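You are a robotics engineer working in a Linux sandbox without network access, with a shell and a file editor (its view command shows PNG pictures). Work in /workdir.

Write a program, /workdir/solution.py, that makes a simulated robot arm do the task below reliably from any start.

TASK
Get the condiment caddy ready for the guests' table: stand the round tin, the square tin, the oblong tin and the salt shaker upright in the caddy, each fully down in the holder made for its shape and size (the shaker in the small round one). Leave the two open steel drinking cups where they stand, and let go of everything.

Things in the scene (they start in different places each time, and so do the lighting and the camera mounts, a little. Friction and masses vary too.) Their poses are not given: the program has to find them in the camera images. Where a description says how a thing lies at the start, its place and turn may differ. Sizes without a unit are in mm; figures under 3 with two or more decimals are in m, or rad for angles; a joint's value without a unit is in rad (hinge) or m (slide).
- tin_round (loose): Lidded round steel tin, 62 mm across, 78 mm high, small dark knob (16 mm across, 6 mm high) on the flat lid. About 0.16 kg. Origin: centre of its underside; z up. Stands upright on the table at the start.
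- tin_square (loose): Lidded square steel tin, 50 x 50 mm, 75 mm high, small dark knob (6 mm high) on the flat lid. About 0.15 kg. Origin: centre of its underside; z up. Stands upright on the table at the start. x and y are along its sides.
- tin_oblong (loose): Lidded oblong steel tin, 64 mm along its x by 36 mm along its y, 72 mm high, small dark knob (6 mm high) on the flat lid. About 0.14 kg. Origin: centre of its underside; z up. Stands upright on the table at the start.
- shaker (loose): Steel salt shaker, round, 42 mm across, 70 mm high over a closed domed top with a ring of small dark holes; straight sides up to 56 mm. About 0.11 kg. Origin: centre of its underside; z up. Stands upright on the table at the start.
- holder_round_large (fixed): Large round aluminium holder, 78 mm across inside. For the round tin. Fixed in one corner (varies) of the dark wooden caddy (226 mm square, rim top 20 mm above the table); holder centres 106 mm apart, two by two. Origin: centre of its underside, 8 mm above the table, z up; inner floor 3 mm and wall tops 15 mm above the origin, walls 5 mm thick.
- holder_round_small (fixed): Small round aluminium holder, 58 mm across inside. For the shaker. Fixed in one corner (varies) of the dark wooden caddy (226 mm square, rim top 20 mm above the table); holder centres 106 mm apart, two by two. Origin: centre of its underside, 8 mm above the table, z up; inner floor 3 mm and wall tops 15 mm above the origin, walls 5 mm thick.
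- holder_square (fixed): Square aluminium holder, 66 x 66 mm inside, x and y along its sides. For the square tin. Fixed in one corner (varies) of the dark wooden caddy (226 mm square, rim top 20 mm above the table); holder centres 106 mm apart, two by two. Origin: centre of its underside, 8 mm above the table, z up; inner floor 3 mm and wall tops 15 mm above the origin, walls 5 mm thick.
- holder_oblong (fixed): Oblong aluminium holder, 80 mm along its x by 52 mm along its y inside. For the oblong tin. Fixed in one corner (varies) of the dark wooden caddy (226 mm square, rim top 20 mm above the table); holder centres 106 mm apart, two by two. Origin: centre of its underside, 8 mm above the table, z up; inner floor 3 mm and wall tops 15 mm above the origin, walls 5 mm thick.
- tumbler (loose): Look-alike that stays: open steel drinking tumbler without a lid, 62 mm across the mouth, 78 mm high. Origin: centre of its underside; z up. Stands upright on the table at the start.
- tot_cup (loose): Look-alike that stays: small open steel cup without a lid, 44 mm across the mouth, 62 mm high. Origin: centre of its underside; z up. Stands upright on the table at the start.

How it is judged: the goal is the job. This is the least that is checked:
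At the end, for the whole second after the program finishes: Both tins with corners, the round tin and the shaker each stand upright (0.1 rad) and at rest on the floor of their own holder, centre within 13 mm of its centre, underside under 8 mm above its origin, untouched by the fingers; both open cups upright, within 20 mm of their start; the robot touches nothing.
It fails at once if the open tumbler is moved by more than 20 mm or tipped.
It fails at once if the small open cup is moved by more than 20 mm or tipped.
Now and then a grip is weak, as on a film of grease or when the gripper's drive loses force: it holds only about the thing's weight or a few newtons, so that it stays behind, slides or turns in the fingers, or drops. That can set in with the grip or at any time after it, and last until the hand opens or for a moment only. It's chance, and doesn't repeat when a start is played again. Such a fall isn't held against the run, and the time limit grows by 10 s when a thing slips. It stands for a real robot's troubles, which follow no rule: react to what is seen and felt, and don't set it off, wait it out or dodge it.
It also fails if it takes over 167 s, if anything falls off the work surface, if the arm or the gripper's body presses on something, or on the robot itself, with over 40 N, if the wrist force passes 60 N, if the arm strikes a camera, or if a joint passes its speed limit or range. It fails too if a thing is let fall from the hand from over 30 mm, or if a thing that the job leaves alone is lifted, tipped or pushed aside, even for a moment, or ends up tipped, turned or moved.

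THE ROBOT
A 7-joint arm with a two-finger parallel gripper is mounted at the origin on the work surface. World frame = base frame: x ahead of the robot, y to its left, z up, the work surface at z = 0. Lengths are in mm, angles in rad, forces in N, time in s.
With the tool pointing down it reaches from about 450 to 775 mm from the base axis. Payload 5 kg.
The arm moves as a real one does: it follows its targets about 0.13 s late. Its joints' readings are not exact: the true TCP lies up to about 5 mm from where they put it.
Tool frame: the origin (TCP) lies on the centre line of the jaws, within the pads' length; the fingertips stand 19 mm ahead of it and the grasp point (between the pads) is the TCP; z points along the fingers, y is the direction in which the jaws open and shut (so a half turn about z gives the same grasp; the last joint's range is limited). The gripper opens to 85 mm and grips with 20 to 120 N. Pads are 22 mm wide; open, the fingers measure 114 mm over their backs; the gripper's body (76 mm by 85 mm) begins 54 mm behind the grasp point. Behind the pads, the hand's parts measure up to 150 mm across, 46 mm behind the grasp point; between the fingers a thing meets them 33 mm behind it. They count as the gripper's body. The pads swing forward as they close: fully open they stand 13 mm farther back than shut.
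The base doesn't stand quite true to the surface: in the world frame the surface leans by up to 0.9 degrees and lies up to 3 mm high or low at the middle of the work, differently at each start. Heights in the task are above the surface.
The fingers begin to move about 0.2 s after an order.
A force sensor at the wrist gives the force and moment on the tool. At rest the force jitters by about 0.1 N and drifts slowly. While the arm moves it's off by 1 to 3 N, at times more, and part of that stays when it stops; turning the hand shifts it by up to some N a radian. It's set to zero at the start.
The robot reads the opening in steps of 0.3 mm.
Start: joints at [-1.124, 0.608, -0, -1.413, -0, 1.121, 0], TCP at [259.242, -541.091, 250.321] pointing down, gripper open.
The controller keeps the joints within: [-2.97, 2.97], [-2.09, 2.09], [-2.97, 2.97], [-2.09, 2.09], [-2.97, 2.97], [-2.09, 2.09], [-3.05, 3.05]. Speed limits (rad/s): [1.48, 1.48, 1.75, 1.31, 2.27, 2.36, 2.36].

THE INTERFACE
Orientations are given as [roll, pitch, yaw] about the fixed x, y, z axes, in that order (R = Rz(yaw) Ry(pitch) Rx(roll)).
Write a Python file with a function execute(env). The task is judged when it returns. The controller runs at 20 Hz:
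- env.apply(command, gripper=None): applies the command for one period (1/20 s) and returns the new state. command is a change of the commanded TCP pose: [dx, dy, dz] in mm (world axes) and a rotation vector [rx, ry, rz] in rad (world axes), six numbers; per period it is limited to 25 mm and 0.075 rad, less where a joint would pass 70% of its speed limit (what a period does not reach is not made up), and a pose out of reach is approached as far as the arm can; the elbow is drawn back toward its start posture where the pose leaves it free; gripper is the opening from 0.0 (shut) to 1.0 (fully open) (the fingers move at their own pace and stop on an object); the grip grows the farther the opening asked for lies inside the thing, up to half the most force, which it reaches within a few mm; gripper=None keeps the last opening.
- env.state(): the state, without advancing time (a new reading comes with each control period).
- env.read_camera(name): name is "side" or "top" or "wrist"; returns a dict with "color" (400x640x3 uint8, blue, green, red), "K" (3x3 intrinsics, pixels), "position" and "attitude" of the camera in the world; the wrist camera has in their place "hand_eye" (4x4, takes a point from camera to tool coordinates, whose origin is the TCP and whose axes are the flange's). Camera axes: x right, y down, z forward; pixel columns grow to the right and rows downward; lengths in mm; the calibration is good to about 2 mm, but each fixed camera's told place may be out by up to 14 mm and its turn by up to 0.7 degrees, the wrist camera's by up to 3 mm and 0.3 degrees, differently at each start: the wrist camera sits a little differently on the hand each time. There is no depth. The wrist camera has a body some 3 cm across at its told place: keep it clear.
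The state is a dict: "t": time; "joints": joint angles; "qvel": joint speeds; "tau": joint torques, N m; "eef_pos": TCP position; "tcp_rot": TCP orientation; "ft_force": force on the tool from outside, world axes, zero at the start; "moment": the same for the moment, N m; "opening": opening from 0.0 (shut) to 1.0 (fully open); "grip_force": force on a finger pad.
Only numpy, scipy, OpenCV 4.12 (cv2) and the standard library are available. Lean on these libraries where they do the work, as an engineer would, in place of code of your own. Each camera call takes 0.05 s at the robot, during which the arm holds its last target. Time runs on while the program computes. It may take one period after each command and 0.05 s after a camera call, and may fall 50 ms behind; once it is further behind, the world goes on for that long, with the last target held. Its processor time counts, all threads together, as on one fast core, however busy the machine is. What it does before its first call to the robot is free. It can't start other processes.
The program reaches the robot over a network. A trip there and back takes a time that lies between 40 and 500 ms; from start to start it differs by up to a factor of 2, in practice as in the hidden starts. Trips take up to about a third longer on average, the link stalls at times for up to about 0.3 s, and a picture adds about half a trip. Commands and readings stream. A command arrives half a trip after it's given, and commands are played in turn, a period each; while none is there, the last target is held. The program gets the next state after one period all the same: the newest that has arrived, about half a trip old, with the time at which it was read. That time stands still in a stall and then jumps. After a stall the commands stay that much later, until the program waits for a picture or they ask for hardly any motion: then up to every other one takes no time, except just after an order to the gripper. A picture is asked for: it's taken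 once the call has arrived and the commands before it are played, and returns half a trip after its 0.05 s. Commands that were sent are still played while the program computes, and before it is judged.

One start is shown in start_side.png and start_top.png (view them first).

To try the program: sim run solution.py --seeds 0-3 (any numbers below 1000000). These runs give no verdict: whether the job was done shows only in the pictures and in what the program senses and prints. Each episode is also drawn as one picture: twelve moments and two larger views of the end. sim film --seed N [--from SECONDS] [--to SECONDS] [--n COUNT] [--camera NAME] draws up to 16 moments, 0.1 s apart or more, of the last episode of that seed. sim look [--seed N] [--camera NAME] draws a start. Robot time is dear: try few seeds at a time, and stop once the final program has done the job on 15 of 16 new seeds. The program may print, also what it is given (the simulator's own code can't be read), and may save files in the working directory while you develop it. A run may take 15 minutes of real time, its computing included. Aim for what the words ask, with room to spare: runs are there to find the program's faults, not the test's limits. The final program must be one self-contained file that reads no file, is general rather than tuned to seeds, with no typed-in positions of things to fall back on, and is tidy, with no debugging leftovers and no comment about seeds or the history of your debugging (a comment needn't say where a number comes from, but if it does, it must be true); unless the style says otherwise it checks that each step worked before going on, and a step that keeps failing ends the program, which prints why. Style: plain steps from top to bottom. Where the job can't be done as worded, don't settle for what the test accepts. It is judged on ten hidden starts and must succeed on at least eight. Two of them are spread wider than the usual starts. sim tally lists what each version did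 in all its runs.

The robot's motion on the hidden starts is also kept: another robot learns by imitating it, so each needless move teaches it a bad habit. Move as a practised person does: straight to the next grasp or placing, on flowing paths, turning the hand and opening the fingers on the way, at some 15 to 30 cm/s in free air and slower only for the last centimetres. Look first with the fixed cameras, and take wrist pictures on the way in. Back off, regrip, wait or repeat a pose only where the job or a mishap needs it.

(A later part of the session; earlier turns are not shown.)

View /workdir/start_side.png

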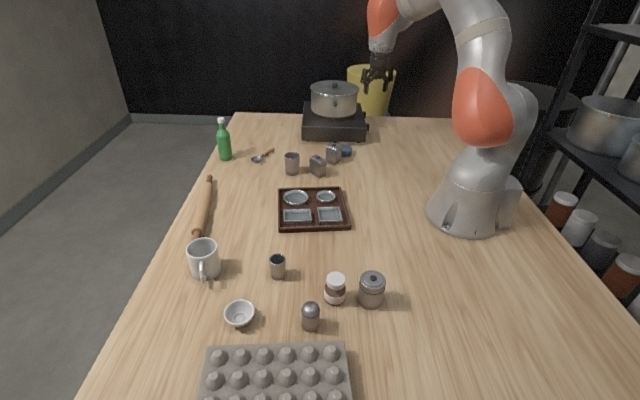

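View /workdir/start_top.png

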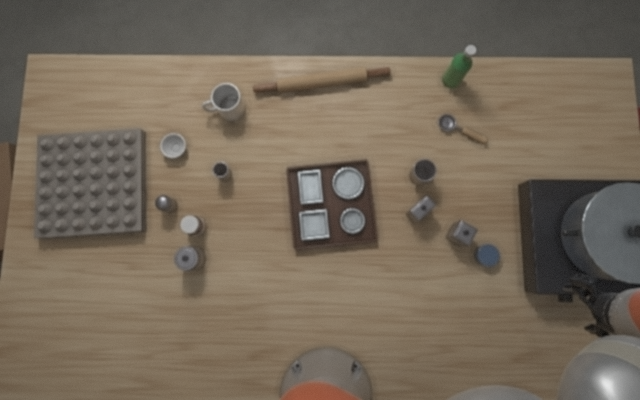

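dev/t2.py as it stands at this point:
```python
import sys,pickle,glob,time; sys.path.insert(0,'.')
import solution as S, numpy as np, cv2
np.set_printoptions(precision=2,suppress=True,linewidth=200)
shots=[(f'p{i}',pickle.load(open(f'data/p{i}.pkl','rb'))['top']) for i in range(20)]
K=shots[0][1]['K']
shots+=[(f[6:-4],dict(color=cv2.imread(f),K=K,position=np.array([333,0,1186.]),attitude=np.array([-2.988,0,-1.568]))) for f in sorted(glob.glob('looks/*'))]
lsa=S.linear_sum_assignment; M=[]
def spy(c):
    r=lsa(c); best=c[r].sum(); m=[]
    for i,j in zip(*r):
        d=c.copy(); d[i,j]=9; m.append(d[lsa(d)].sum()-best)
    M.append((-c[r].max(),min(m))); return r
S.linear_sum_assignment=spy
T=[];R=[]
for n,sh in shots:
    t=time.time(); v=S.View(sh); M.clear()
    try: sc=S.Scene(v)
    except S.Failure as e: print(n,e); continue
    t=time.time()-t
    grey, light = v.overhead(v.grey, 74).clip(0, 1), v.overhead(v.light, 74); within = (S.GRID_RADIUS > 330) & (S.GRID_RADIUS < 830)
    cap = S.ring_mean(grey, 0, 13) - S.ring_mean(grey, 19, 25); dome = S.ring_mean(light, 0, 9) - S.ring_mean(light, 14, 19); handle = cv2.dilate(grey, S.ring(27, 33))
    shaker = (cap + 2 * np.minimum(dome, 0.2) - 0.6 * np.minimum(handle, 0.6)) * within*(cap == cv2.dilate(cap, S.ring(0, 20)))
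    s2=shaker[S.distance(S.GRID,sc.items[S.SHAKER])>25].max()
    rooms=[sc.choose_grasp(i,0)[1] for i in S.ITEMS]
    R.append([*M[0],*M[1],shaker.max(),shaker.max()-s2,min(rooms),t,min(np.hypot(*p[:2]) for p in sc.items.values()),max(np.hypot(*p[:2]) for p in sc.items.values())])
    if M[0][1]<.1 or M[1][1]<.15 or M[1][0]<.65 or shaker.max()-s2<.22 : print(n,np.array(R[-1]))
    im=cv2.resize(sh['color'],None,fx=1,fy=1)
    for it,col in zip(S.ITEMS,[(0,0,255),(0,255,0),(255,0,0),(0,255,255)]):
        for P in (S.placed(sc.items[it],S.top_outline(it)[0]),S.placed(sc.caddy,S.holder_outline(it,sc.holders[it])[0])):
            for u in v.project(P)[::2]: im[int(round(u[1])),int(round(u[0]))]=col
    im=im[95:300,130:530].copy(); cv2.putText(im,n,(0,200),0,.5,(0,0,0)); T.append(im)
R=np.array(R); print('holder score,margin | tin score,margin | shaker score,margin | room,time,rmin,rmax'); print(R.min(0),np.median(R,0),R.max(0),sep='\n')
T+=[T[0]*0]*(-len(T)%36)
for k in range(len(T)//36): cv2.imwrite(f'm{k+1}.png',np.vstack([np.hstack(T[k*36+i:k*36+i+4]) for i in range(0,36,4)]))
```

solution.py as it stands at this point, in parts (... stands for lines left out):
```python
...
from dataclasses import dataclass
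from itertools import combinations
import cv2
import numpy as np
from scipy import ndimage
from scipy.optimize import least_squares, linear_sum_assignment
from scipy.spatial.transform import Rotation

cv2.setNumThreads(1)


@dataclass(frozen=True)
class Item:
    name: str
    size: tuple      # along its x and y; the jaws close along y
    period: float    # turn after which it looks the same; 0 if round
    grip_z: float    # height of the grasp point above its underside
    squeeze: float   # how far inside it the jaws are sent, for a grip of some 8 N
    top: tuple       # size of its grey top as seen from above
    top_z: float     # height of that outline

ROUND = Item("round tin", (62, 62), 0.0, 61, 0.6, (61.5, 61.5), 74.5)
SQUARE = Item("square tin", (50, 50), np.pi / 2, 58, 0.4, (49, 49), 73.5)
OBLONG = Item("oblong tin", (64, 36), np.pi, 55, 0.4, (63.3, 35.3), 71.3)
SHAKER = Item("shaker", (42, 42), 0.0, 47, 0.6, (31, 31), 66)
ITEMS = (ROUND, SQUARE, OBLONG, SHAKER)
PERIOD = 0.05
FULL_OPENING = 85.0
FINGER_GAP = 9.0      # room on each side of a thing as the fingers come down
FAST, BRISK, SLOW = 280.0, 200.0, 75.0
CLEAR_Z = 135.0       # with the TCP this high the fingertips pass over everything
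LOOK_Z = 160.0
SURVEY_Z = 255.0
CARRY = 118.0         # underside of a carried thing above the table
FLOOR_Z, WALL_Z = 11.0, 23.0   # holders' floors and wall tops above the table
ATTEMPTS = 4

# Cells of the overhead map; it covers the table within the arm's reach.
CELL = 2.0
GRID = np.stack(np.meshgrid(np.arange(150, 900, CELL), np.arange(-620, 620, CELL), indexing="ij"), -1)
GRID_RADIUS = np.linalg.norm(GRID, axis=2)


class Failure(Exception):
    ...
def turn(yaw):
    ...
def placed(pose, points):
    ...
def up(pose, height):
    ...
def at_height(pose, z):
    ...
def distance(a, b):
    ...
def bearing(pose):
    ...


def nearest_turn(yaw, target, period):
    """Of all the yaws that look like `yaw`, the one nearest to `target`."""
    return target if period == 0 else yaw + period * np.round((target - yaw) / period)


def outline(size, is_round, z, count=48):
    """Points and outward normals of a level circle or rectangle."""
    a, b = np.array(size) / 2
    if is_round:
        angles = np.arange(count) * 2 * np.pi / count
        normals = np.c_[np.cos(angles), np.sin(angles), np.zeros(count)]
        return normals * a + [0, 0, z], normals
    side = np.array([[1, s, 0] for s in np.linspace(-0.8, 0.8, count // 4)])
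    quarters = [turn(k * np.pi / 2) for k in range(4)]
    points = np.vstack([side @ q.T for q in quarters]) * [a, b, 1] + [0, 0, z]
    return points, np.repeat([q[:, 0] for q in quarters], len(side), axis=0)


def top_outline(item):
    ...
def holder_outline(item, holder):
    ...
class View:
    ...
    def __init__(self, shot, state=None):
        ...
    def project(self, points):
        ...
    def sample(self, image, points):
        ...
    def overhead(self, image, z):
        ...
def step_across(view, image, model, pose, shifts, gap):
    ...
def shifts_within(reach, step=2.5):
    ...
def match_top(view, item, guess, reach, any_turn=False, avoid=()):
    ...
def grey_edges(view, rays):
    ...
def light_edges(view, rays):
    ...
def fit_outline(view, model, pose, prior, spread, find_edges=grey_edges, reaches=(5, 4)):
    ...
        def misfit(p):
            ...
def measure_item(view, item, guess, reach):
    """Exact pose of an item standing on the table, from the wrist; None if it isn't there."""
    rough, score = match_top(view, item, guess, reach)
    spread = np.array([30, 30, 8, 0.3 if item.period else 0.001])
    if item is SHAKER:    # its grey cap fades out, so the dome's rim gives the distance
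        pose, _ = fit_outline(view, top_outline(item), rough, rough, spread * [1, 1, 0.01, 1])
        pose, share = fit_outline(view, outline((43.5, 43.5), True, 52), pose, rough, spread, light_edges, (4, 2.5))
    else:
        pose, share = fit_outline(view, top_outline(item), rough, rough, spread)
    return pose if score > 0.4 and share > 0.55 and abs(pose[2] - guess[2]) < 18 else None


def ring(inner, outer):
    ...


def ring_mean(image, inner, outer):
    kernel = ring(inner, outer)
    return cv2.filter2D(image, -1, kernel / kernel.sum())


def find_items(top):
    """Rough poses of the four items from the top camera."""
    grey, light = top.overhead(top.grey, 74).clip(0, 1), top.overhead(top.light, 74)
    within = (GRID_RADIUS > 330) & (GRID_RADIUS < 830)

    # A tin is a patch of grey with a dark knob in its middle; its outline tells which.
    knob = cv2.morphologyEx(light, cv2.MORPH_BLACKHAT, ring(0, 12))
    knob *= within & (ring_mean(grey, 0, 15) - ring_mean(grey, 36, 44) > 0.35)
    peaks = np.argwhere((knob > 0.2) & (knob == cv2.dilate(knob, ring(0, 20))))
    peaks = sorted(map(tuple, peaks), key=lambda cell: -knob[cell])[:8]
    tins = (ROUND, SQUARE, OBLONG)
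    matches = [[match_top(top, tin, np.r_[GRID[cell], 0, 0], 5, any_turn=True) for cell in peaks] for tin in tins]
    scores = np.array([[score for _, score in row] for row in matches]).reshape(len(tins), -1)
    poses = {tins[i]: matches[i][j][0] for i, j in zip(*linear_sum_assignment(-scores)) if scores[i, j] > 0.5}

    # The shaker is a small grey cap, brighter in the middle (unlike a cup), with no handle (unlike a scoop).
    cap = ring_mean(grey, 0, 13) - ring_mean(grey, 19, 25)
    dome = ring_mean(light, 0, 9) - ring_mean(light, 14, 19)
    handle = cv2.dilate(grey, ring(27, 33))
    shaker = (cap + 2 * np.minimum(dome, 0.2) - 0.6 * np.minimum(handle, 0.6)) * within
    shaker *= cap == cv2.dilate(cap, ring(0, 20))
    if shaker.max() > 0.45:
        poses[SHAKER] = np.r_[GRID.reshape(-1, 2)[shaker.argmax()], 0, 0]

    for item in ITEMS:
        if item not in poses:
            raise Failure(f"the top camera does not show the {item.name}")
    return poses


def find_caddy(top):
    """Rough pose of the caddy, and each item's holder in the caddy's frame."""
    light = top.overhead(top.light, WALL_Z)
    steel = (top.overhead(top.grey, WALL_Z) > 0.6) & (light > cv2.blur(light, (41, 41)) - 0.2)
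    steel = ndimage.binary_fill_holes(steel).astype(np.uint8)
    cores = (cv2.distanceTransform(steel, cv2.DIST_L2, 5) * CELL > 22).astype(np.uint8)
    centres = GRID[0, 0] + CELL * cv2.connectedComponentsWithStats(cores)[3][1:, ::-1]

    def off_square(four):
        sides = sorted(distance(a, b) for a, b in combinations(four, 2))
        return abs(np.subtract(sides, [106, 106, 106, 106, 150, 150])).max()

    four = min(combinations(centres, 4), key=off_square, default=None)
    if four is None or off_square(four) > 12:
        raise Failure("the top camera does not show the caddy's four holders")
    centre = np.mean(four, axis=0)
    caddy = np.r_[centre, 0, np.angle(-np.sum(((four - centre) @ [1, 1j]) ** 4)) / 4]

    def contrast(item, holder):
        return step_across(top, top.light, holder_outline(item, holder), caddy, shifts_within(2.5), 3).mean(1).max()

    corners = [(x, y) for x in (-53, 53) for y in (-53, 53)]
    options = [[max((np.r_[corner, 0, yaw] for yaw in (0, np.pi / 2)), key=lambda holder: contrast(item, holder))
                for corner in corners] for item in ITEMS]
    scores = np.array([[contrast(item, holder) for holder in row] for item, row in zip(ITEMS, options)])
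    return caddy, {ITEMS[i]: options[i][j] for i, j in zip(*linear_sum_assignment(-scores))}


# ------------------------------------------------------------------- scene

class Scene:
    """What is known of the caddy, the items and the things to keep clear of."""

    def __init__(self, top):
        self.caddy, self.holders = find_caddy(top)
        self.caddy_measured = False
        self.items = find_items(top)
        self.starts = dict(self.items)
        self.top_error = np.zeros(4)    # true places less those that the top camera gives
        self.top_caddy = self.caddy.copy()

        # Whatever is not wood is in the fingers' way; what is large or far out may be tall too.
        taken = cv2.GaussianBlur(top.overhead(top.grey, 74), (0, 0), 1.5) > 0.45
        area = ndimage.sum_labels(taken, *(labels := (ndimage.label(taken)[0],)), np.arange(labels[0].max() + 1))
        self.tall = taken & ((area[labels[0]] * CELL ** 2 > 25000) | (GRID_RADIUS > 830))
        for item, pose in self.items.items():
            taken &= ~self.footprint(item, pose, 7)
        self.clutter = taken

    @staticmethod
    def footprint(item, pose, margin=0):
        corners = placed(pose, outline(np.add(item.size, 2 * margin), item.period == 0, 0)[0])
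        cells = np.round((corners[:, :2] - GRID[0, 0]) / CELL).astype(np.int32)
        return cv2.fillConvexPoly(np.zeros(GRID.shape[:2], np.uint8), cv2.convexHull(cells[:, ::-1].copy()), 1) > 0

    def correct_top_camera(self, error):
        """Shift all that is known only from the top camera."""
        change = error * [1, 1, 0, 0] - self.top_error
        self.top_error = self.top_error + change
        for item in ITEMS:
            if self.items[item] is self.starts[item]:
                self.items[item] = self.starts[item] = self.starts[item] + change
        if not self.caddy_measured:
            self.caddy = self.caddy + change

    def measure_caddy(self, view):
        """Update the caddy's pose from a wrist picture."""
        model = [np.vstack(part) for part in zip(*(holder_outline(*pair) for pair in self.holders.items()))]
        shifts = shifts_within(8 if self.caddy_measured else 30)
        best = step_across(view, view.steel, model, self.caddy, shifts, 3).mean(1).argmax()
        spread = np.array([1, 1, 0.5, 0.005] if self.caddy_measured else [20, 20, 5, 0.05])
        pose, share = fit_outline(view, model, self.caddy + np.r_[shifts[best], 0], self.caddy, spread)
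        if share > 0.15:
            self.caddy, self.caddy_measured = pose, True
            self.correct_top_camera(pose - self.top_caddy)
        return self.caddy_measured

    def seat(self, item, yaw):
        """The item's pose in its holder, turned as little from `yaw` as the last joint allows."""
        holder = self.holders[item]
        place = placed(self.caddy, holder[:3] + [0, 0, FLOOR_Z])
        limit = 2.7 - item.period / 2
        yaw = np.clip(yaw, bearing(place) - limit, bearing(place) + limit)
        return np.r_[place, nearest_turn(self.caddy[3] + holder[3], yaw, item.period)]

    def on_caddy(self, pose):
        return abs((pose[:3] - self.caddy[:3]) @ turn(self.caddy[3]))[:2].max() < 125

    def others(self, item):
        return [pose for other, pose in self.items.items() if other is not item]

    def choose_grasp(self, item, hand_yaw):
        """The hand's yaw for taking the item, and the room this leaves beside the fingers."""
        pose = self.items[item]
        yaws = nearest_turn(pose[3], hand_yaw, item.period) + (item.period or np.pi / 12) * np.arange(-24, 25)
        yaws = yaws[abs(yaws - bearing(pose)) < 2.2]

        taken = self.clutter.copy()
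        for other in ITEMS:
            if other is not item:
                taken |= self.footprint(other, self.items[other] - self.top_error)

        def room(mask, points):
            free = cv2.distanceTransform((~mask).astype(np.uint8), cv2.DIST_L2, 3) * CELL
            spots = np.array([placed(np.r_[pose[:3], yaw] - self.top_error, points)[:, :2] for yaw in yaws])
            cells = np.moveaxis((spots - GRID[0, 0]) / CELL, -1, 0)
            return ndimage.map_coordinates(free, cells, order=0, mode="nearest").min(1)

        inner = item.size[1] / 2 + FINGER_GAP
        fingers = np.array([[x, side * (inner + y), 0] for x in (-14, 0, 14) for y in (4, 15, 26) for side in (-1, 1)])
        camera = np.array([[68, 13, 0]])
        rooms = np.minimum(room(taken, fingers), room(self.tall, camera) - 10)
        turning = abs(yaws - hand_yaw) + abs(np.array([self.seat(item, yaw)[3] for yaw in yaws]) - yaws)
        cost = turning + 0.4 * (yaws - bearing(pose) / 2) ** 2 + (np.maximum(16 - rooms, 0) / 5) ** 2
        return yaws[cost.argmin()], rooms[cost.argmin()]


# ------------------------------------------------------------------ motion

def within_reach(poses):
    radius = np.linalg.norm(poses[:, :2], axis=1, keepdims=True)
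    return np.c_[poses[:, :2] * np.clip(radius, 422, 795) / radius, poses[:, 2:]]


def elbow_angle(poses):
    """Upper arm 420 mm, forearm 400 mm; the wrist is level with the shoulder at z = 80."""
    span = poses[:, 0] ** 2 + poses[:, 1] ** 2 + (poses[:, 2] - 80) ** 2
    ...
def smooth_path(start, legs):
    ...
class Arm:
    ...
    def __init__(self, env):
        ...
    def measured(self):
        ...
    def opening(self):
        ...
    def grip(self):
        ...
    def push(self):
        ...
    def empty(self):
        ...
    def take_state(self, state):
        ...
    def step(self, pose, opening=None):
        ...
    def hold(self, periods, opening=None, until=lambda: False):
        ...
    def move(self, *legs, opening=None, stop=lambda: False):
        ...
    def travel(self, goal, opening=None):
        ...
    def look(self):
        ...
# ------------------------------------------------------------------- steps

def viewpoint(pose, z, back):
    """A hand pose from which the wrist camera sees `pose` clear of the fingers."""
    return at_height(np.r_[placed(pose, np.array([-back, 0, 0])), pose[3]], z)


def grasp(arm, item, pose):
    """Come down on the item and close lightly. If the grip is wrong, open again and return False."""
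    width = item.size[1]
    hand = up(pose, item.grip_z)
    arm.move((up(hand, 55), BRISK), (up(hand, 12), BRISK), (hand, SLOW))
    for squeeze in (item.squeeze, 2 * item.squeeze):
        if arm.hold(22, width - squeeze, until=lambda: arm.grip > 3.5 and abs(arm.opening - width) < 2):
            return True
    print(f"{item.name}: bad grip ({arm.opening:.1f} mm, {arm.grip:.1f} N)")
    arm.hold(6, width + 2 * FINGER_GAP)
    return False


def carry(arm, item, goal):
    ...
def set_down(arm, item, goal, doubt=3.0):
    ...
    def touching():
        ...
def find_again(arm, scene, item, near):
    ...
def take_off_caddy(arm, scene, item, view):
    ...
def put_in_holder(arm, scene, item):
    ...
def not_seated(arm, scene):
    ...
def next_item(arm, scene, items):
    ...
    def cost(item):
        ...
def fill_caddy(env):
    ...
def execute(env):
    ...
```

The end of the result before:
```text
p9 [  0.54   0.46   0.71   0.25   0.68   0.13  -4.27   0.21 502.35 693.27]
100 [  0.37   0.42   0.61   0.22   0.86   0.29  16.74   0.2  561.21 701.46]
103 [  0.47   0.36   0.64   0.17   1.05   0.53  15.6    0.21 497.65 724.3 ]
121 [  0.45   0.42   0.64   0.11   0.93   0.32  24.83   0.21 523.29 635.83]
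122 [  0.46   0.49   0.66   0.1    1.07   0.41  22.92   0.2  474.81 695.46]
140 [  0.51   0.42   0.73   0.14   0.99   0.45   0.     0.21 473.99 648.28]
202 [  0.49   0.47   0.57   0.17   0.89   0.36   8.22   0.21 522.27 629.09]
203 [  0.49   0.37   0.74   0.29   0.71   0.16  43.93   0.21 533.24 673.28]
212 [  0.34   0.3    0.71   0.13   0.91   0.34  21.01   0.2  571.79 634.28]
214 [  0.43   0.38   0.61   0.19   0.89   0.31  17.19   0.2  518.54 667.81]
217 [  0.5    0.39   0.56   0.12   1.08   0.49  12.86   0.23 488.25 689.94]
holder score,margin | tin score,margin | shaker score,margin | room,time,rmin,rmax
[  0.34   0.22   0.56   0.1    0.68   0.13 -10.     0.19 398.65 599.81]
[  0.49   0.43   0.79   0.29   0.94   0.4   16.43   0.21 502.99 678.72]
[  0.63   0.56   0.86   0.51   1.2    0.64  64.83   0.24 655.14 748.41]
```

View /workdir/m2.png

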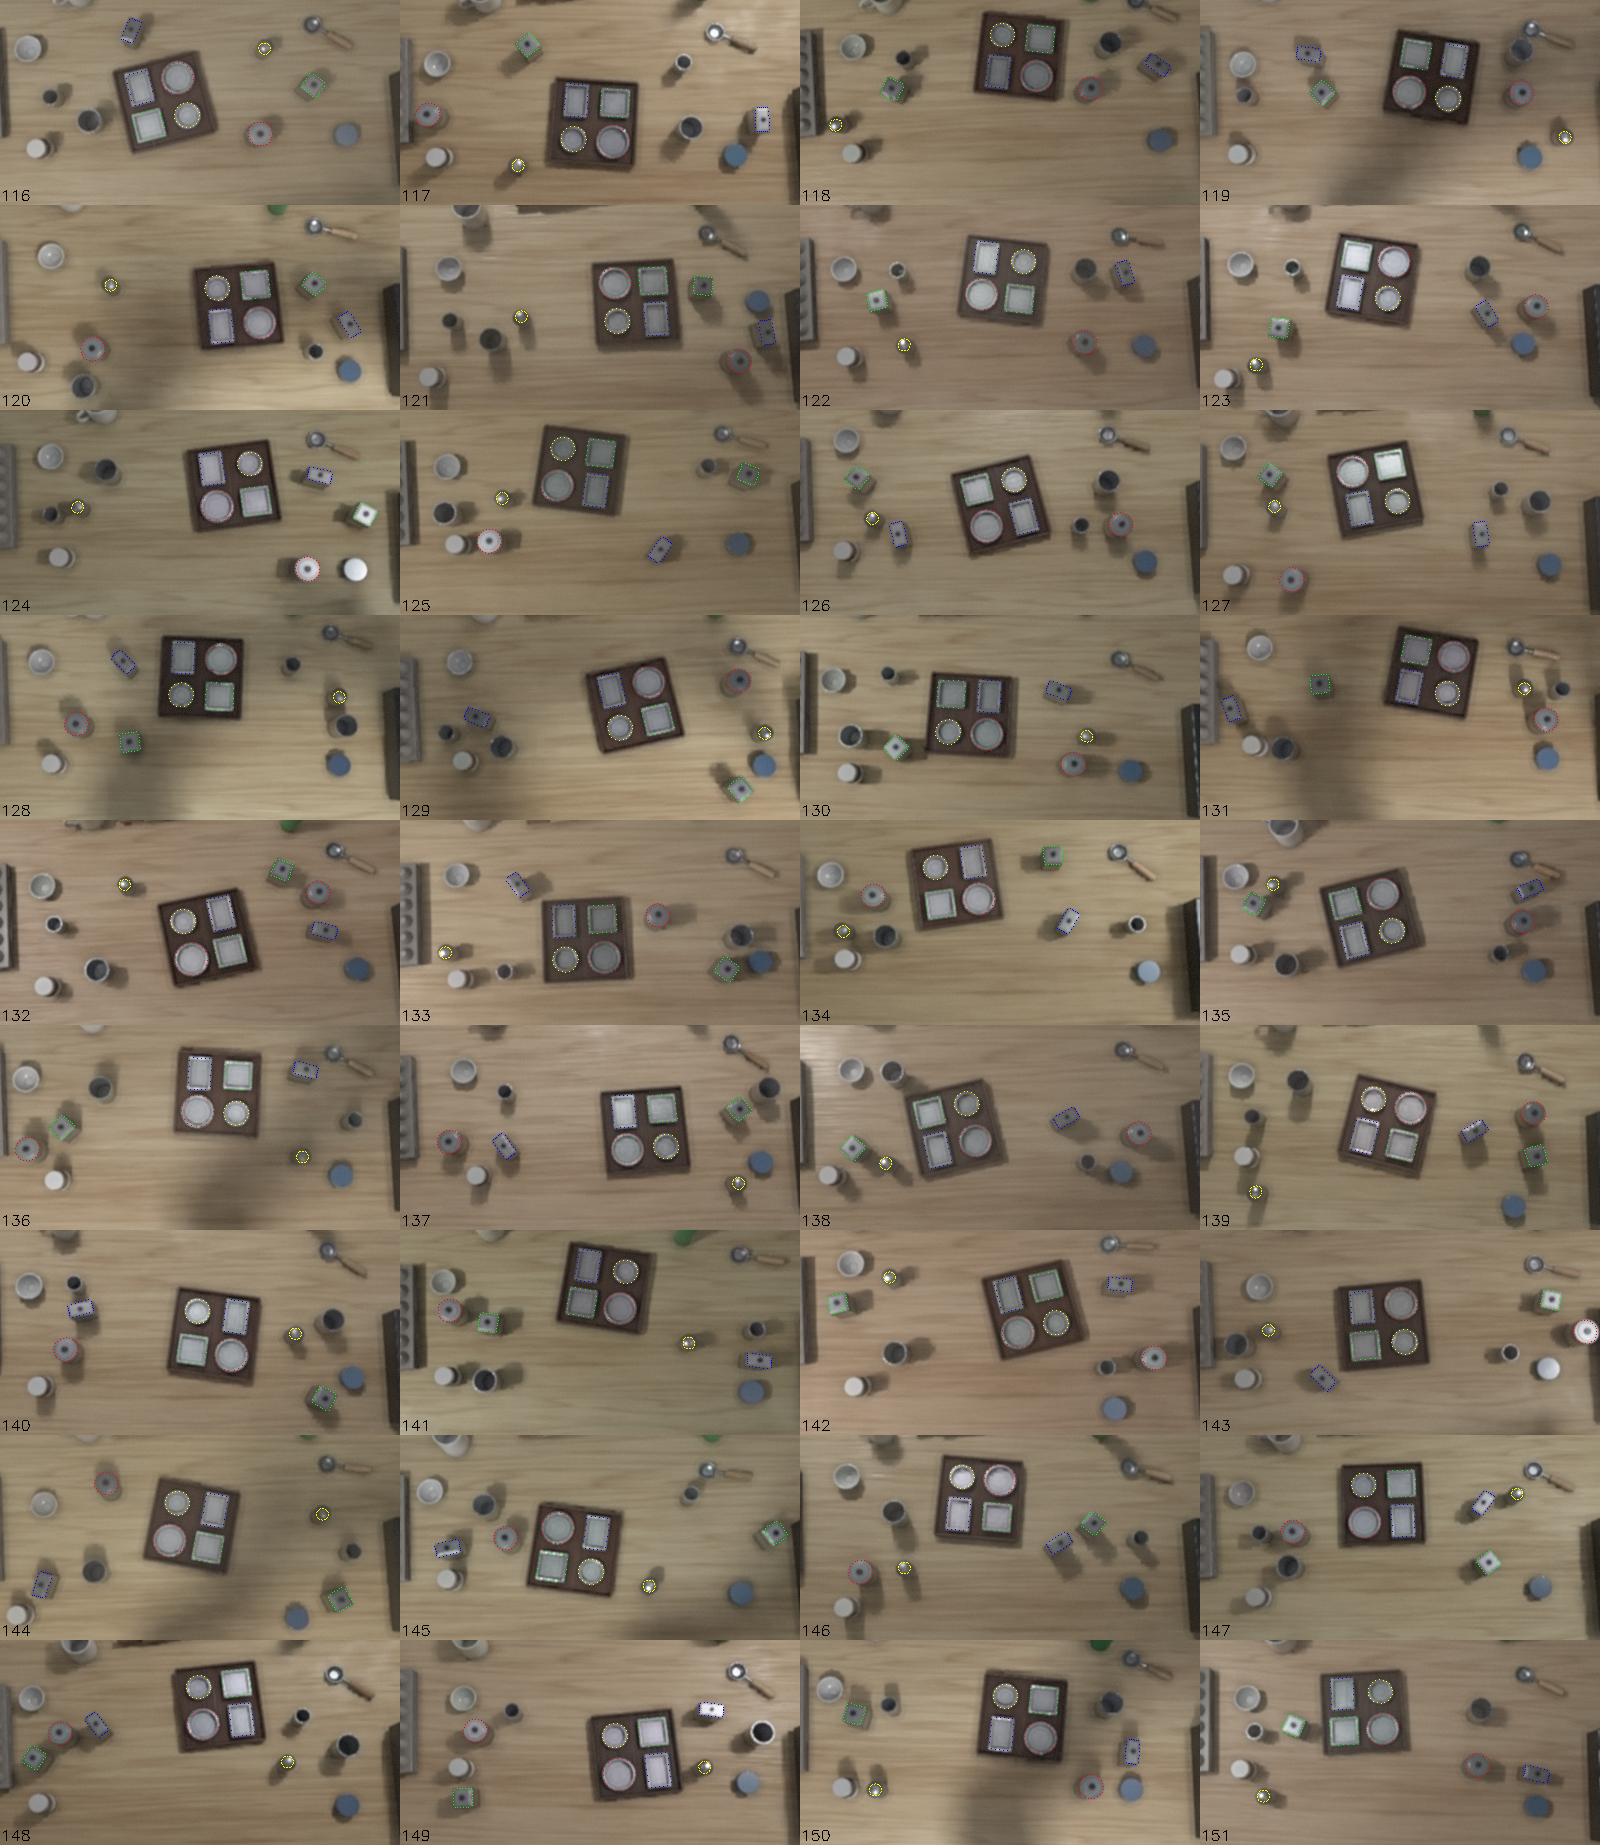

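```bash
cd /workdir; python3 -c "
import pickle,solution as S,numpy as np,cv2,glob
np.set_printoptions(precision=0,suppress=True)
def ray(v,u): d=v.R@np.linalg.solve(v.K,[*u,1]); return v.origin,d/np.linalg.norm(d)
for k in range(0,20,2):
  d=pickle.load(open(f'data/p{k}.pkl','rb')); out=[]
  t=S.View(d['top']); s=S.View(d['side'])
  c=np.log(d['top']['color']+5.); m=(c[...,1]-c[...,2]>.25)&(c[...,1]-c[...,0]>.2); P=np.argwhere(m)[:,::-1]; b=P[P[:,1].argmax()]-[0,8]; o,r=ray(t,b); base=o+r*(15-o[2])/r[2]
  c=np.log(d['side']['color']+5.); m=(c[...,1]-c[...,2]>.25)&(c[...,1]-c[...,0]>.2); m[:100]=0; m[:,300:]=0; P=np.argwhere(m)[:,::-1]; o,r=ray(s,P[P[:,1].argmin()]); tip=o+r*(base[1]-o[1])/r[1]
  print(base,tip)
d=pickle.load(open('data/p0.pkl','rb')); t=S.View(d['top']); w=S.View(d['wrist'],d['s']); s=S.View(d['side'])
I=[]
for z in (120,140,160,180):
  X,Y=np.meshgrid(np.arange(560,250,-1.),np.arange(-470,-720,-1.),indexing='ij'); P=np.dstack([X,Y,X*0+z])
  I.append(np.vstack([np.nan_to_num(np.exp(v.sample(v.light,P))) for v in (t,w)]))
cv2.imwrite('m5.png',cv2.resize((np.hstack(I)*1.5).clip(0,255).astype(np.uint8),None,fx=1.3,fy=1.3))
"
```

View /workdir/m5.png

```text
[ 828. -332.   15.] [ 840. -332.  155.]
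[ 867. -315.   15.] [ 866. -315.  138.]
[ 896. -274.   15.] [ 888. -274.  166.]
[ 878. -270.   15.] [ 877. -270.  157.]
[ 875. -270.   15.] [1718. -270.  181.]
[ 825. -260.   15.] [ 833. -260.  125.]
[ 838. -262.   15.] [ 830. -262.  162.]
[ 813. -202.   15.] [ 817. -202.  159.]
[ 901. -364.   15.] [ 898. -364.  153.]
[ 829. -303.   15.] [ 829. -303.  142.]
```

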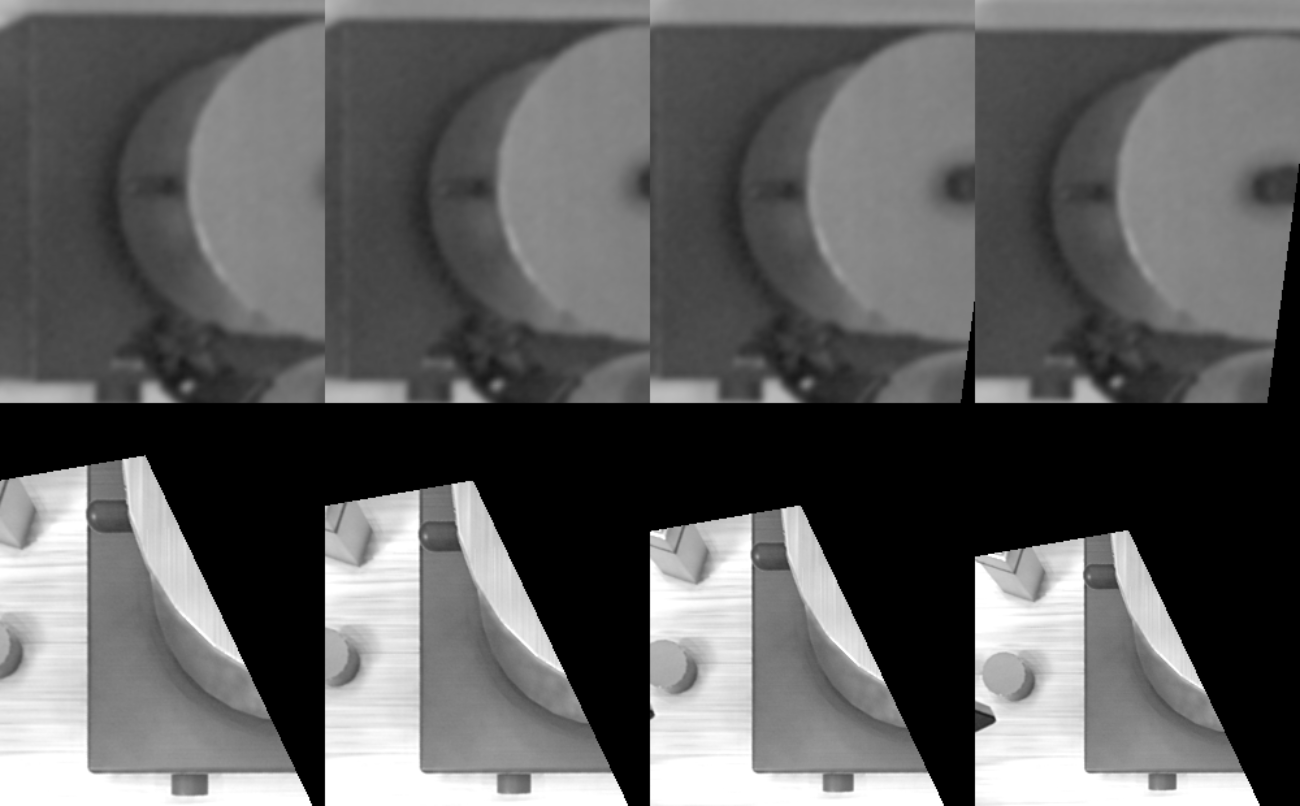

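```bash
cd /workdir; python3 - <<'E'
s=open('solution.py').read()
a=s.index('# ------------------------------------------------------------------- scene'); b=s.index('# ------------------------------------------------------------------ motion')
s=s[:a]+'''# ------------------------------------------------------------------- scene

@dataclass(frozen=True)
class Grip:
    yaw: float      # of the hand
    twist: float    # the hand's yaw less the item's
    width: float    # of the item between the pads
    room: float     # left beside the fingers


def footprint(item, pose, margin=0):
    """The map cells that the item covers."""
    corners = placed(pose, outline(np.add(item.size, 2 * margin), item.period == 0, 0)[0])
    cells = np.round((corners[:, :2] - GRID[0, 0]) / CELL).astype(np.int32)
    return cv2.fillConvexPoly(np.zeros(GRID.shape[:2], np.uint8), cv2.convexHull(np.fliplr(cells).copy()), 1) > 0


class Scene:
    """What is known of the caddy, the items and the things to keep clear of."""

    def __init__(self, top):
        self.caddy, self.holders = find_caddy(top)
        self.items = find_items(top)    # where each is now
        self.starts = {}                # where the wrist camera first saw each
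        self.caddy_measured = False
        self.top_error = np.zeros(4)    # true places less those that the top camera gives

        # Whatever is not wood is in the fingers' way; what is large or far out may be tall too.
        taken = cv2.GaussianBlur(top.overhead(top.grey, 74), (0, 0), 1.5) > 0.45
        self.tall = (depth(depth(taken) < 55) < 45) | (depth(~taken | (GRID_RADIUS < 810)) < 25)
        self.clutter = taken & ~np.any([footprint(*pair, 7) for pair in self.items.items()], axis=0)

    def correct_top_camera(self, error):
        """Shift all that is known only from the top camera by an error seen from the wrist."""
        shift = error * [1, 1, 0, 0]
        self.top_error = self.top_error + shift
        self.caddy = self.caddy + shift
        for item in ITEMS:
            if item not in self.starts:
                self.items[item] = self.items[item] + shift

    def measure_caddy(self, view):
        """Update the caddy's pose from a wrist picture. False if it has never been measured."""
        model = [np.vstack(part) for part in zip(*(holder_outline(*pair) for pair in self.holders.items()))]
        shifts = shifts_within(8 if self.caddy_measured else 30)
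        best = step_across(view, view.steel, model, self.caddy, shifts, 3).mean(1).argmax()
        spread = np.array([1, 1, 0.5, 0.005] if self.caddy_measured else [20, 20, 5, 0.05])
        pose, share = fit_outline(view, model, self.caddy + np.r_[shifts[best], 0], self.caddy, spread)
        if share > 0.15:
            self.correct_top_camera(pose - self.caddy)
            self.caddy, self.caddy_measured = pose, True
        return self.caddy_measured

    def seat(self, item, yaw=0.0, twist=0.0):
        """The middle of the item's holder floor, with the hand yaw nearest `yaw` that fits it in."""
        holder = self.holders[item]
        place = placed(self.caddy, holder[:3] + [0, 0, FLOOR_Z])
        return hand_pose(np.r_[place, self.caddy[3] + holder[3] + twist], yaw, item.period)

    def on_caddy(self, pose):
        return abs((pose[:3] - self.caddy[:3]) @ turn(self.caddy[3]))[:2].max() < 125

    def others(self, item):
        return {other: pose for other, pose in self.items.items() if other is not item}

    def choose_grip(self, item, hand_yaw):
        """The grip that clears the neighbours with the least turning of the hand."""
        pose = self.items[item]
        others = [footprint(other, place - self.top_error) for other, place in self.others(item).items()]
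        taken = self.clutter | np.any(others, axis=0)
        if self.on_caddy(pose):    # the holders are below the fingertips
            taken = np.any(others, axis=0)
        free = depth(~taken) - depth(taken)

        def read(image, yaw, points):
            spots = placed(np.r_[pose[:3], yaw] - self.top_error, points)[:, :2]
            return ndimage.map_coordinates(image, ((spots - GRID[0, 0]) / CELL).T, order=0, mode="nearest")

        options = []
        for twist, width in [(0, item.size[1])] + [(np.pi / 2, item.size[0])] * (item is OBLONG):
            inner = width / 2 + FINGER_GAP
            fingers = np.array([[x, side * (inner + y), 0] for x in (-14, 0, 14) for y in (4, 16, 28) for side in (-1, 1)])
            yaws = nearest_turn(pose[3] + twist, hand_yaw, item.period) + (item.period or np.pi / 12) * np.arange(-24, 25)
            for yaw in yaws[abs(yaws - bearing(pose)) < 2.4]:
                room = read(free, yaw, fingers).min()
                turning = abs(yaw - hand_yaw) + abs(self.seat(item, yaw, twist)[3] - yaw)
                cost = (turning + 0.4 * (yaw - bearing(pose) / 2) ** 2 + (max(16 - room, 0) / 5) ** 2
                        + 3 * read(self.tall, yaw, np.array([[68, 13, 0]]))[0] + 1.5 * twist)
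                options.append((cost, Grip(yaw, twist, width, room)))
        return min(options, key=lambda option: option[0])[1]


'''+s[b:]
s=s.replace('''def outline(size''','''def hand_pose(pose, yaw, period):
    """`pose` with the like-looking yaw nearest to `yaw` that the last joint can reach."""
    limit = 2.7 - period / 2
    yaw = np.clip(yaw, bearing(pose) - limit, bearing(pose) + limit)
    return np.r_[pose[:3], nearest_turn(pose[3], yaw, period)]


def outline(size''')
s=s.replace('''def find_items(top)''','''def depth(mask):
    """Each map cell's distance in mm from the nearest cell outside `mask`."""
    return cv2.distanceTransform(mask.astype(np.uint8), cv2.DIST_L2, 5) * CELL


def find_items(top)''')
s=s.replace('''    steel = ndimage.binary_fill_holes(steel).astype(np.uint8)
    cores = (cv2.distanceTransform(steel, cv2.DIST_L2, 5) * CELL > 22).astype(np.uint8)
''','''    cores = (depth(ndimage.binary_fill_holes(steel)) > 22).astype(np.uint8)
''')
s=s.replace("# along its x and y; the jaws close along y","# along its x and y")
s=s.replace('(43.5, 43.5), True, 52)','(43.5, 43.5), True, 52)')
s=s[:s.index('def grasp(arm')]+'''def look_at(arm, scene, item):
    """Go above the item, ready to grip it. Returns the grip, the item's expected pose and a picture."""
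    grip = scene.choose_grip(item, arm.pose[3])
    above = viewpoint(np.r_[scene.items[item][:3], grip.yaw], LOOK_Z, 15)
    arm.travel(above, grip.width + 2 * FINGER_GAP)
    return grip, np.r_[scene.items[item][:3], grip.yaw - grip.twist], arm.look()


def grasp(arm, item, grip, pose):
    """Come down on the item and close lightly. If the grip is wrong, open again and return False."""
    hand = pose + [0, 0, item.grip_z, grip.twist]
    arm.move((up(hand, 55), BRISK), (up(hand, 12), BRISK), (hand, SLOW))
    for squeeze in (item.squeeze, 2 * item.squeeze):
        if arm.hold(22, grip.width - squeeze, until=lambda: arm.grip > 3.5 and abs(arm.opening - grip.width) < 2):
            return True
    print(f"{item.name}: bad grip ({arm.opening:.1f} mm, {arm.grip:.1f} N)")
    arm.hold(6, grip.width + 2 * FINGER_GAP)
    return False


def carry(arm, item, goal):
    """Lift the item and bring it above its goal. False if it left the fingers."""
    above = at_height(goal, item.grip_z + CARRY + 4)
    if arm.move((at_height(arm.pose, above[2] - 4), BRISK), (above, FAST), stop=arm.empty):
        return True
    print(f"{item.name}: slipped out of the fingers")
    return False


def set_down(arm, item, grip, goal, doubt=3.0):
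    """Lower the item until it touches, and let go. False if that wasn't at the expected height.

    The arm is stiff and its readings come late, so for the last `doubt` mm the
    command stays just ahead of the last height read: that bounds the force.
    """
    hand = up(goal, item.grip_z)
    unloaded = arm.push
    if not arm.empty():
        arm.move((up(hand, doubt + 75), BRISK), (up(hand, doubt + 18), BRISK), (up(hand, doubt), SLOW), stop=arm.empty)
    while arm.pose[2] > hand[2] - 5 and arm.push - unloaded < 5 and not arm.empty():
        arm.step(at_height(arm.pose, np.clip(arm.measured[2] - LEAD, arm.pose[2] - 0.35, arm.pose[2])))
    early = arm.measured[2] - hand[2]
    arm.step(at_height(arm.pose, min(arm.measured[2], arm.pose[2] + LEAD)), grip.width + 14)
    arm.hold(4)
    if early > doubt + 6:
        print(f"{item.name}: {'slipped out' if arm.empty() else 'stopped'} {early:.0f} mm above its place")
    return early <= doubt + 6


def put_in_holder(arm, scene, item):
    """One try at taking the item to its holder. If it fails, the hand is left near the item."""
    grip, guess, view = look_at(arm, scene, item)
    pose = measure_item(view, item, guess, 40)
    if pose is None:
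        print(f"{item.name}: not where it was expected")
        return False
    if not scene.starts:
        scene.correct_top_camera(pose - guess)
    scene.starts.setdefault(item, pose)
    scene.items[item] = pose

    if not (grasp(arm, item, grip, pose) and carry(arm, item, scene.seat(item, arm.pose[3], grip.twist))):
        return False
    if not scene.measure_caddy(arm.look()):
        raise Failure("the wrist camera does not show the holders where the top camera put them")
    if not set_down(arm, item, grip, scene.seat(item, arm.pose[3], grip.twist)):
        return False
    scene.items[item] = scene.seat(item)
    return True


def find_again(arm, scene, item):
    """Rise and look around the hand for an item that got away."""
    guess = np.r_[arm.measured[:2], scene.caddy[2] + 8, arm.pose[3]]
    arm.travel(viewpoint(guess, SURVEY_Z, 35), item.size[1] + 2 * FINGER_GAP)
    pose, score = match_top(arm.look(), item, guess, 110, any_turn=True, avoid=scene.others(item).values())
    if score < 0.4:
        raise Failure(f"the {item.name} is not standing near ({guess[0]:.0f}, {guess[1]:.0f}); it may have toppled")
    scene.items[item] = at_height(pose, scene.caddy[2])


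def take_off_caddy(arm, scene, item):
    """Stand an item that fell on the caddy, where it may be leaning, back where it started."""
    grip, guess, view = look_at(arm, scene, item)
    pose, _ = match_top(view, item, up(guess, (FLOOR_Z + WALL_Z) / 2), 15, any_turn=True)
    pose = np.r_[pose[:2], guess[2] + WALL_Z - 3, nearest_turn(pose[3], guess[3], item.period)]
    scene.items[item] = scene.starts[item]
    there = scene.choose_grip(item, arm.pose[3])
    start = hand_pose(np.r_[scene.starts[item][:3], there.yaw - there.twist + grip.twist], there.yaw, np.pi)
    return grasp(arm, item, grip, pose) and carry(arm, item, start) and set_down(arm, item, grip, start, doubt=14)


def check_caddy(arm, scene):
    """Withdraw above the caddy and see that each item is in its holder."""
    arm.travel(viewpoint(np.r_[scene.caddy[:3], arm.pose[3]], SURVEY_Z, 45))
    view = arm.look()
    for item in ITEMS:
        pose, score = match_top(view, item, scene.seat(item), 25)
        if score < 0.2 or distance(pose, scene.seat(item)) > 13:
            raise Failure(f"the {item.name} is not seen in its holder at the end")


def next_item(arm, scene, items):
    """The nearest item, though one that is hemmed in waits for its neighbours to go."""
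    def cost(item):
        return distance(scene.items[item], arm.pose) + 30 * max(12 - scene.choose_grip(item, arm.pose[3]).room, 0)
    return min(items, key=cost)


def fill_caddy(env):
    arm = Arm(env)
    scene = Scene(View(env.read_camera("top")))
    waiting = list(ITEMS)
    while waiting:
        item = next_item(arm, scene, waiting)
        for attempt in range(ATTEMPTS):
            if attempt > 0:
                find_again(arm, scene, item)
                if scene.on_caddy(scene.items[item]) and not take_off_caddy(arm, scene, item):
                    continue
            if put_in_holder(arm, scene, item):
                break
        else:
            raise Failure(f"the {item.name} could not be seated in {ATTEMPTS} tries")
        waiting.remove(item)
    check_caddy(arm, scene)


def execute(env):
    try:
        fill_caddy(env)
        print("All four stand in their holders.")
    except Failure as reason:
        print(f"Stopped: {reason}.")
'''
s=s.replace("ATTEMPTS = 4\n","LEAD = 1.6            # how far a command may run ahead of the arm when feeling for contact\nATTEMPTS = 4\n")
open('solution.py','w').write(s)
s=open('dev/t2.py').read()
s=s.replace("rooms=[sc.choose_grasp(i,0)[1] for i in S.ITEMS]","""rooms=[]; keep=dict(sc.items); w=list(S.ITEMS); A=type('A',(),dict(pose=np.array([259,-541,250,-1.12])))
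    while w:
        it=S.next_item(A,sc,w); g=sc.choose_grip(it,A.pose[3]); rooms.append(g.room); A.pose=sc.seat(it,g.yaw,g.twist); sc.items[it]=sc.seat(it); w.remove(it)
        if g.room<8 or g.twist: print('   ',n,it.name,g)
    sc.items=keep""")
open('dev/t2.py','w').write(s)
E
python3 dev/t2.py | sed 's/np.float..//g' | grep -v '^[p0-9]'
cat > dev/t7.py <<'E'
import sys,pickle,glob,time; sys.path.insert(0,'.')
from solution import *
np.set_printoptions(precision=1,suppress=True,linewidth=200)
for f in sorted(glob.glob('data/r_*')):
    L=pickle.load(open(f,'rb')); sc=Scene(View(L['pics'][0][1])); W=[p for p in L['pics'] if p[0]=='wrist']
    if len(W)!=9: continue
    o=[]
    for k in range(4):
        a=W[2*k]; v=View(a[1],a[2]); it=min(sc.items,key=lambda i:distance(sc.items[i],a[2]['eef_pos']))
        t=time.time(); p,s=match_top(v,it,sc.items[it],40); m=measure_item(v,it,sc.items[it],40); t=time.time()-t
        q,s2=match_top(v,it,sc.items[it]+[40,30,8,0],110,True,sc.others(it).values()); o.append('%s %.2f %s w%.2f/%.0f'%(it.name[:3],s,m is not None,s2,distance(p,q)))
        sc.measure_caddy(View(W[2*k+1][1],W[2*k+1][2]))
    v=View(W[8][1],W[8][2]); sc.items={i:sc.seat(i) for i in ITEMS}; e=[]
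    for it in ITEMS:
        p,s=match_top(v,it,sc.seat(it),25); t=time.time(); q,s2=match_top(v,it,sc.seat(it)+[30,30,0,0],110,True,sc.others(it).values()); t=time.time()-t
        e.append('%s %.2f/%.0f w%.2f/%.0f %.2f'%(it.name[:3],s,distance(p,sc.seat(it)),s2,distance(q,sc.seat(it)),nearest_turn(q[3]-sc.seat(it)[3],0,it.period)))
    print(f[7:-4],o,'\n      ',e,'%.2f'%t)
E
python3 dev/t7.py
```

```text
    p8 square tin Grip(yaw=(1.0471975511965976), twist=0, width=50, room=(2.0))
    p10 oblong tin Grip(yaw=(0.3926990816987237), twist=1.5707963267948966, width=64, room=(32.3938))
    p15 oblong tin Grip(yaw=(-0.2617993877991496), twist=1.5707963267948966, width=64, room=(22.0))
    p19 oblong tin Grip(yaw=(-1.5707963267948966), twist=1.5707963267948966, width=64, room=(41.968994))
    114 oblong tin Grip(yaw=(-1.1780972450961724), twist=1.5707963267948966, width=64, room=(29.968998))
    131 oblong tin Grip(yaw=(-1.1780972450961724), twist=1.5707963267948966, width=64, room=(2.0))
    135 oblong tin Grip(yaw=(-1.1780972450961726), twist=0, width=36, room=(6.3938))
    140 oblong tin Grip(yaw=(0.26179938779914913), twist=1.5707963267948966, width=64, room=(23.993797))
    141 oblong tin Grip(yaw=(-0.13089969389957457), twist=1.5707963267948966, width=64, room=(41.150394))
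    145 oblong tin Grip(yaw=(0.26179938779914913), twist=1.5707963267948966, width=64, room=(38.0))
    151 oblong tin Grip(yaw=(-0.2617993877991496), twist=1.5707963267948966, width=64, room=(39.975193))
    163 oblong tin Grip(yaw=(-1.5707963267948966), twist=1.5707963267948966, width=64, room=(30.0))
    164 oblong tin Grip(yaw=(0.9162978572970228), twist=1.5707963267948966, width=64, room=(51.13179))
    170 oblong tin Grip(yaw=(-0.9162978572970228), twist=1.5707963267948966, width=64, room=(24.381397))
    186 oblong tin Grip(yaw=(-0.39269908169872414), twist=1.5707963267948966, width=64, room=(34.375195))
    195 square tin Grip(yaw=(-1.5707963267948966), twist=0, width=50, room=(6.0))
    206 oblong tin Grip(yaw=(-1.3089969389957472), twist=1.5707963267948966, width=64, room=(12.0))
    209 oblong tin Grip(yaw=(-1.3089969389957472), twist=1.5707963267948966, width=64, room=(22.0))
    213 oblong tin Grip(yaw=(0.13089969389957457), twist=1.5707963267948966, width=64, room=(34.787598))
    217 oblong tin Grip(yaw=(-0.6544984694978737), twist=1.5707963267948966, width=64, room=(57.11939))
holder score,margin | tin score,margin | shaker score,margin | room,time,rmin,rmax
[  0.34   0.22   0.56   0.1    0.68   0.13   2.     0.18 398.65 599.81]
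[  0.49   0.43   0.79   0.29   0.94   0.4   19.58   0.21 502.99 678.72]
[  0.63   0.56   0.86   0.51   1.2    0.64  59.12   0.28 655.14 748.41]
2969_183 ['squ 0.99 True w0.90/2', 'sha 0.91 True w0.91/4', 'rou 0.95 True w0.98/4', 'obl 0.98 True w0.95/2'] 
       ['rou 0.73/4 w0.72/4 0.00', 'squ 0.70/2 w0.69/2 0.00', 'obl 0.70/0 w0.69/0 0.00', 'sha 0.69/4 w0.69/4 0.00'] 0.01
3231_12 ['squ 0.99 True w0.91/2', 'obl 0.94 True w0.86/2', 'rou 1.00 True w0.96/2', 'sha 0.95 True w0.96/2'] 
       ['rou 0.66/2 w0.64/2 0.00', 'squ 0.72/2 w0.71/2 0.00', 'obl 0.70/2 w0.69/2 0.00', 'sha 0.68/0 w0.67/0 0.00'] 0.01
3235_15 ['rou 0.98 True w0.99/2', 'squ 0.99 True w0.98/4', 'obl 0.97 True w0.89/0', 'sha 0.95 True w0.85/0'] 
       ['rou 0.70/2 w0.69/3 0.00', 'squ 0.71/0 w0.69/0 0.00', 'obl 0.70/2 w0.69/4 0.00', 'sha 0.60/0 w0.59/0 0.00'] 0.01
3248_36 ['obl 0.85 True w0.76/5', 'squ 0.95 True w0.92/4', 'sha 0.94 True w0.94/0', 'rou 0.99 True w0.98/2'] 
       ['rou 0.70/2 w0.69/2 0.00', 'squ 0.70/2 w0.69/2 0.00', 'obl 0.70/3 w0.69/3 0.00', 'sha 0.72/0 w0.71/0 0.00'] 0.01
3257_102 ['obl 0.99 True w0.81/0', 'squ 1.00 True w0.94/2', 'sha 0.92 True w0.91/5', 'rou 0.99 True w0.97/2'] 
       ['rou 0.74/0 w0.72/0 0.00', 'squ 0.53/6 w0.68/39 0.00', 'obl 0.34/25 w0.57/109 0.79', 'sha 0.73/2 w0.72/2 0.00'] 0.01
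3525_130 ['rou 0.96 True w0.99/2', 'squ 1.00 True w0.93/0', 'sha 0.71 False w0.73/2', 'obl 0.99 True w0.96/0'] 
       ['rou 0.66/2 w0.65/2 0.00', 'squ 0.70/4 w0.69/4 0.00', 'obl 0.70/4 w0.69/4 0.00', 'sha 0.59/6 w0.59/6 0.00'] 0.01
3608_82 ['obl 0.99 True w0.98/0', 'squ 0.99 True w0.98/2', 'sha 0.82 True w0.85/4', 'rou 0.98 True w0.98/2'] 
       ['rou 0.67/0 w0.66/0 0.00', 'squ 0.70/4 w0.69/4 0.00', 'obl 0.70/2 w0.69/2 0.00', 'sha 0.69/4 w0.68/4 0.00'] 0.01
```

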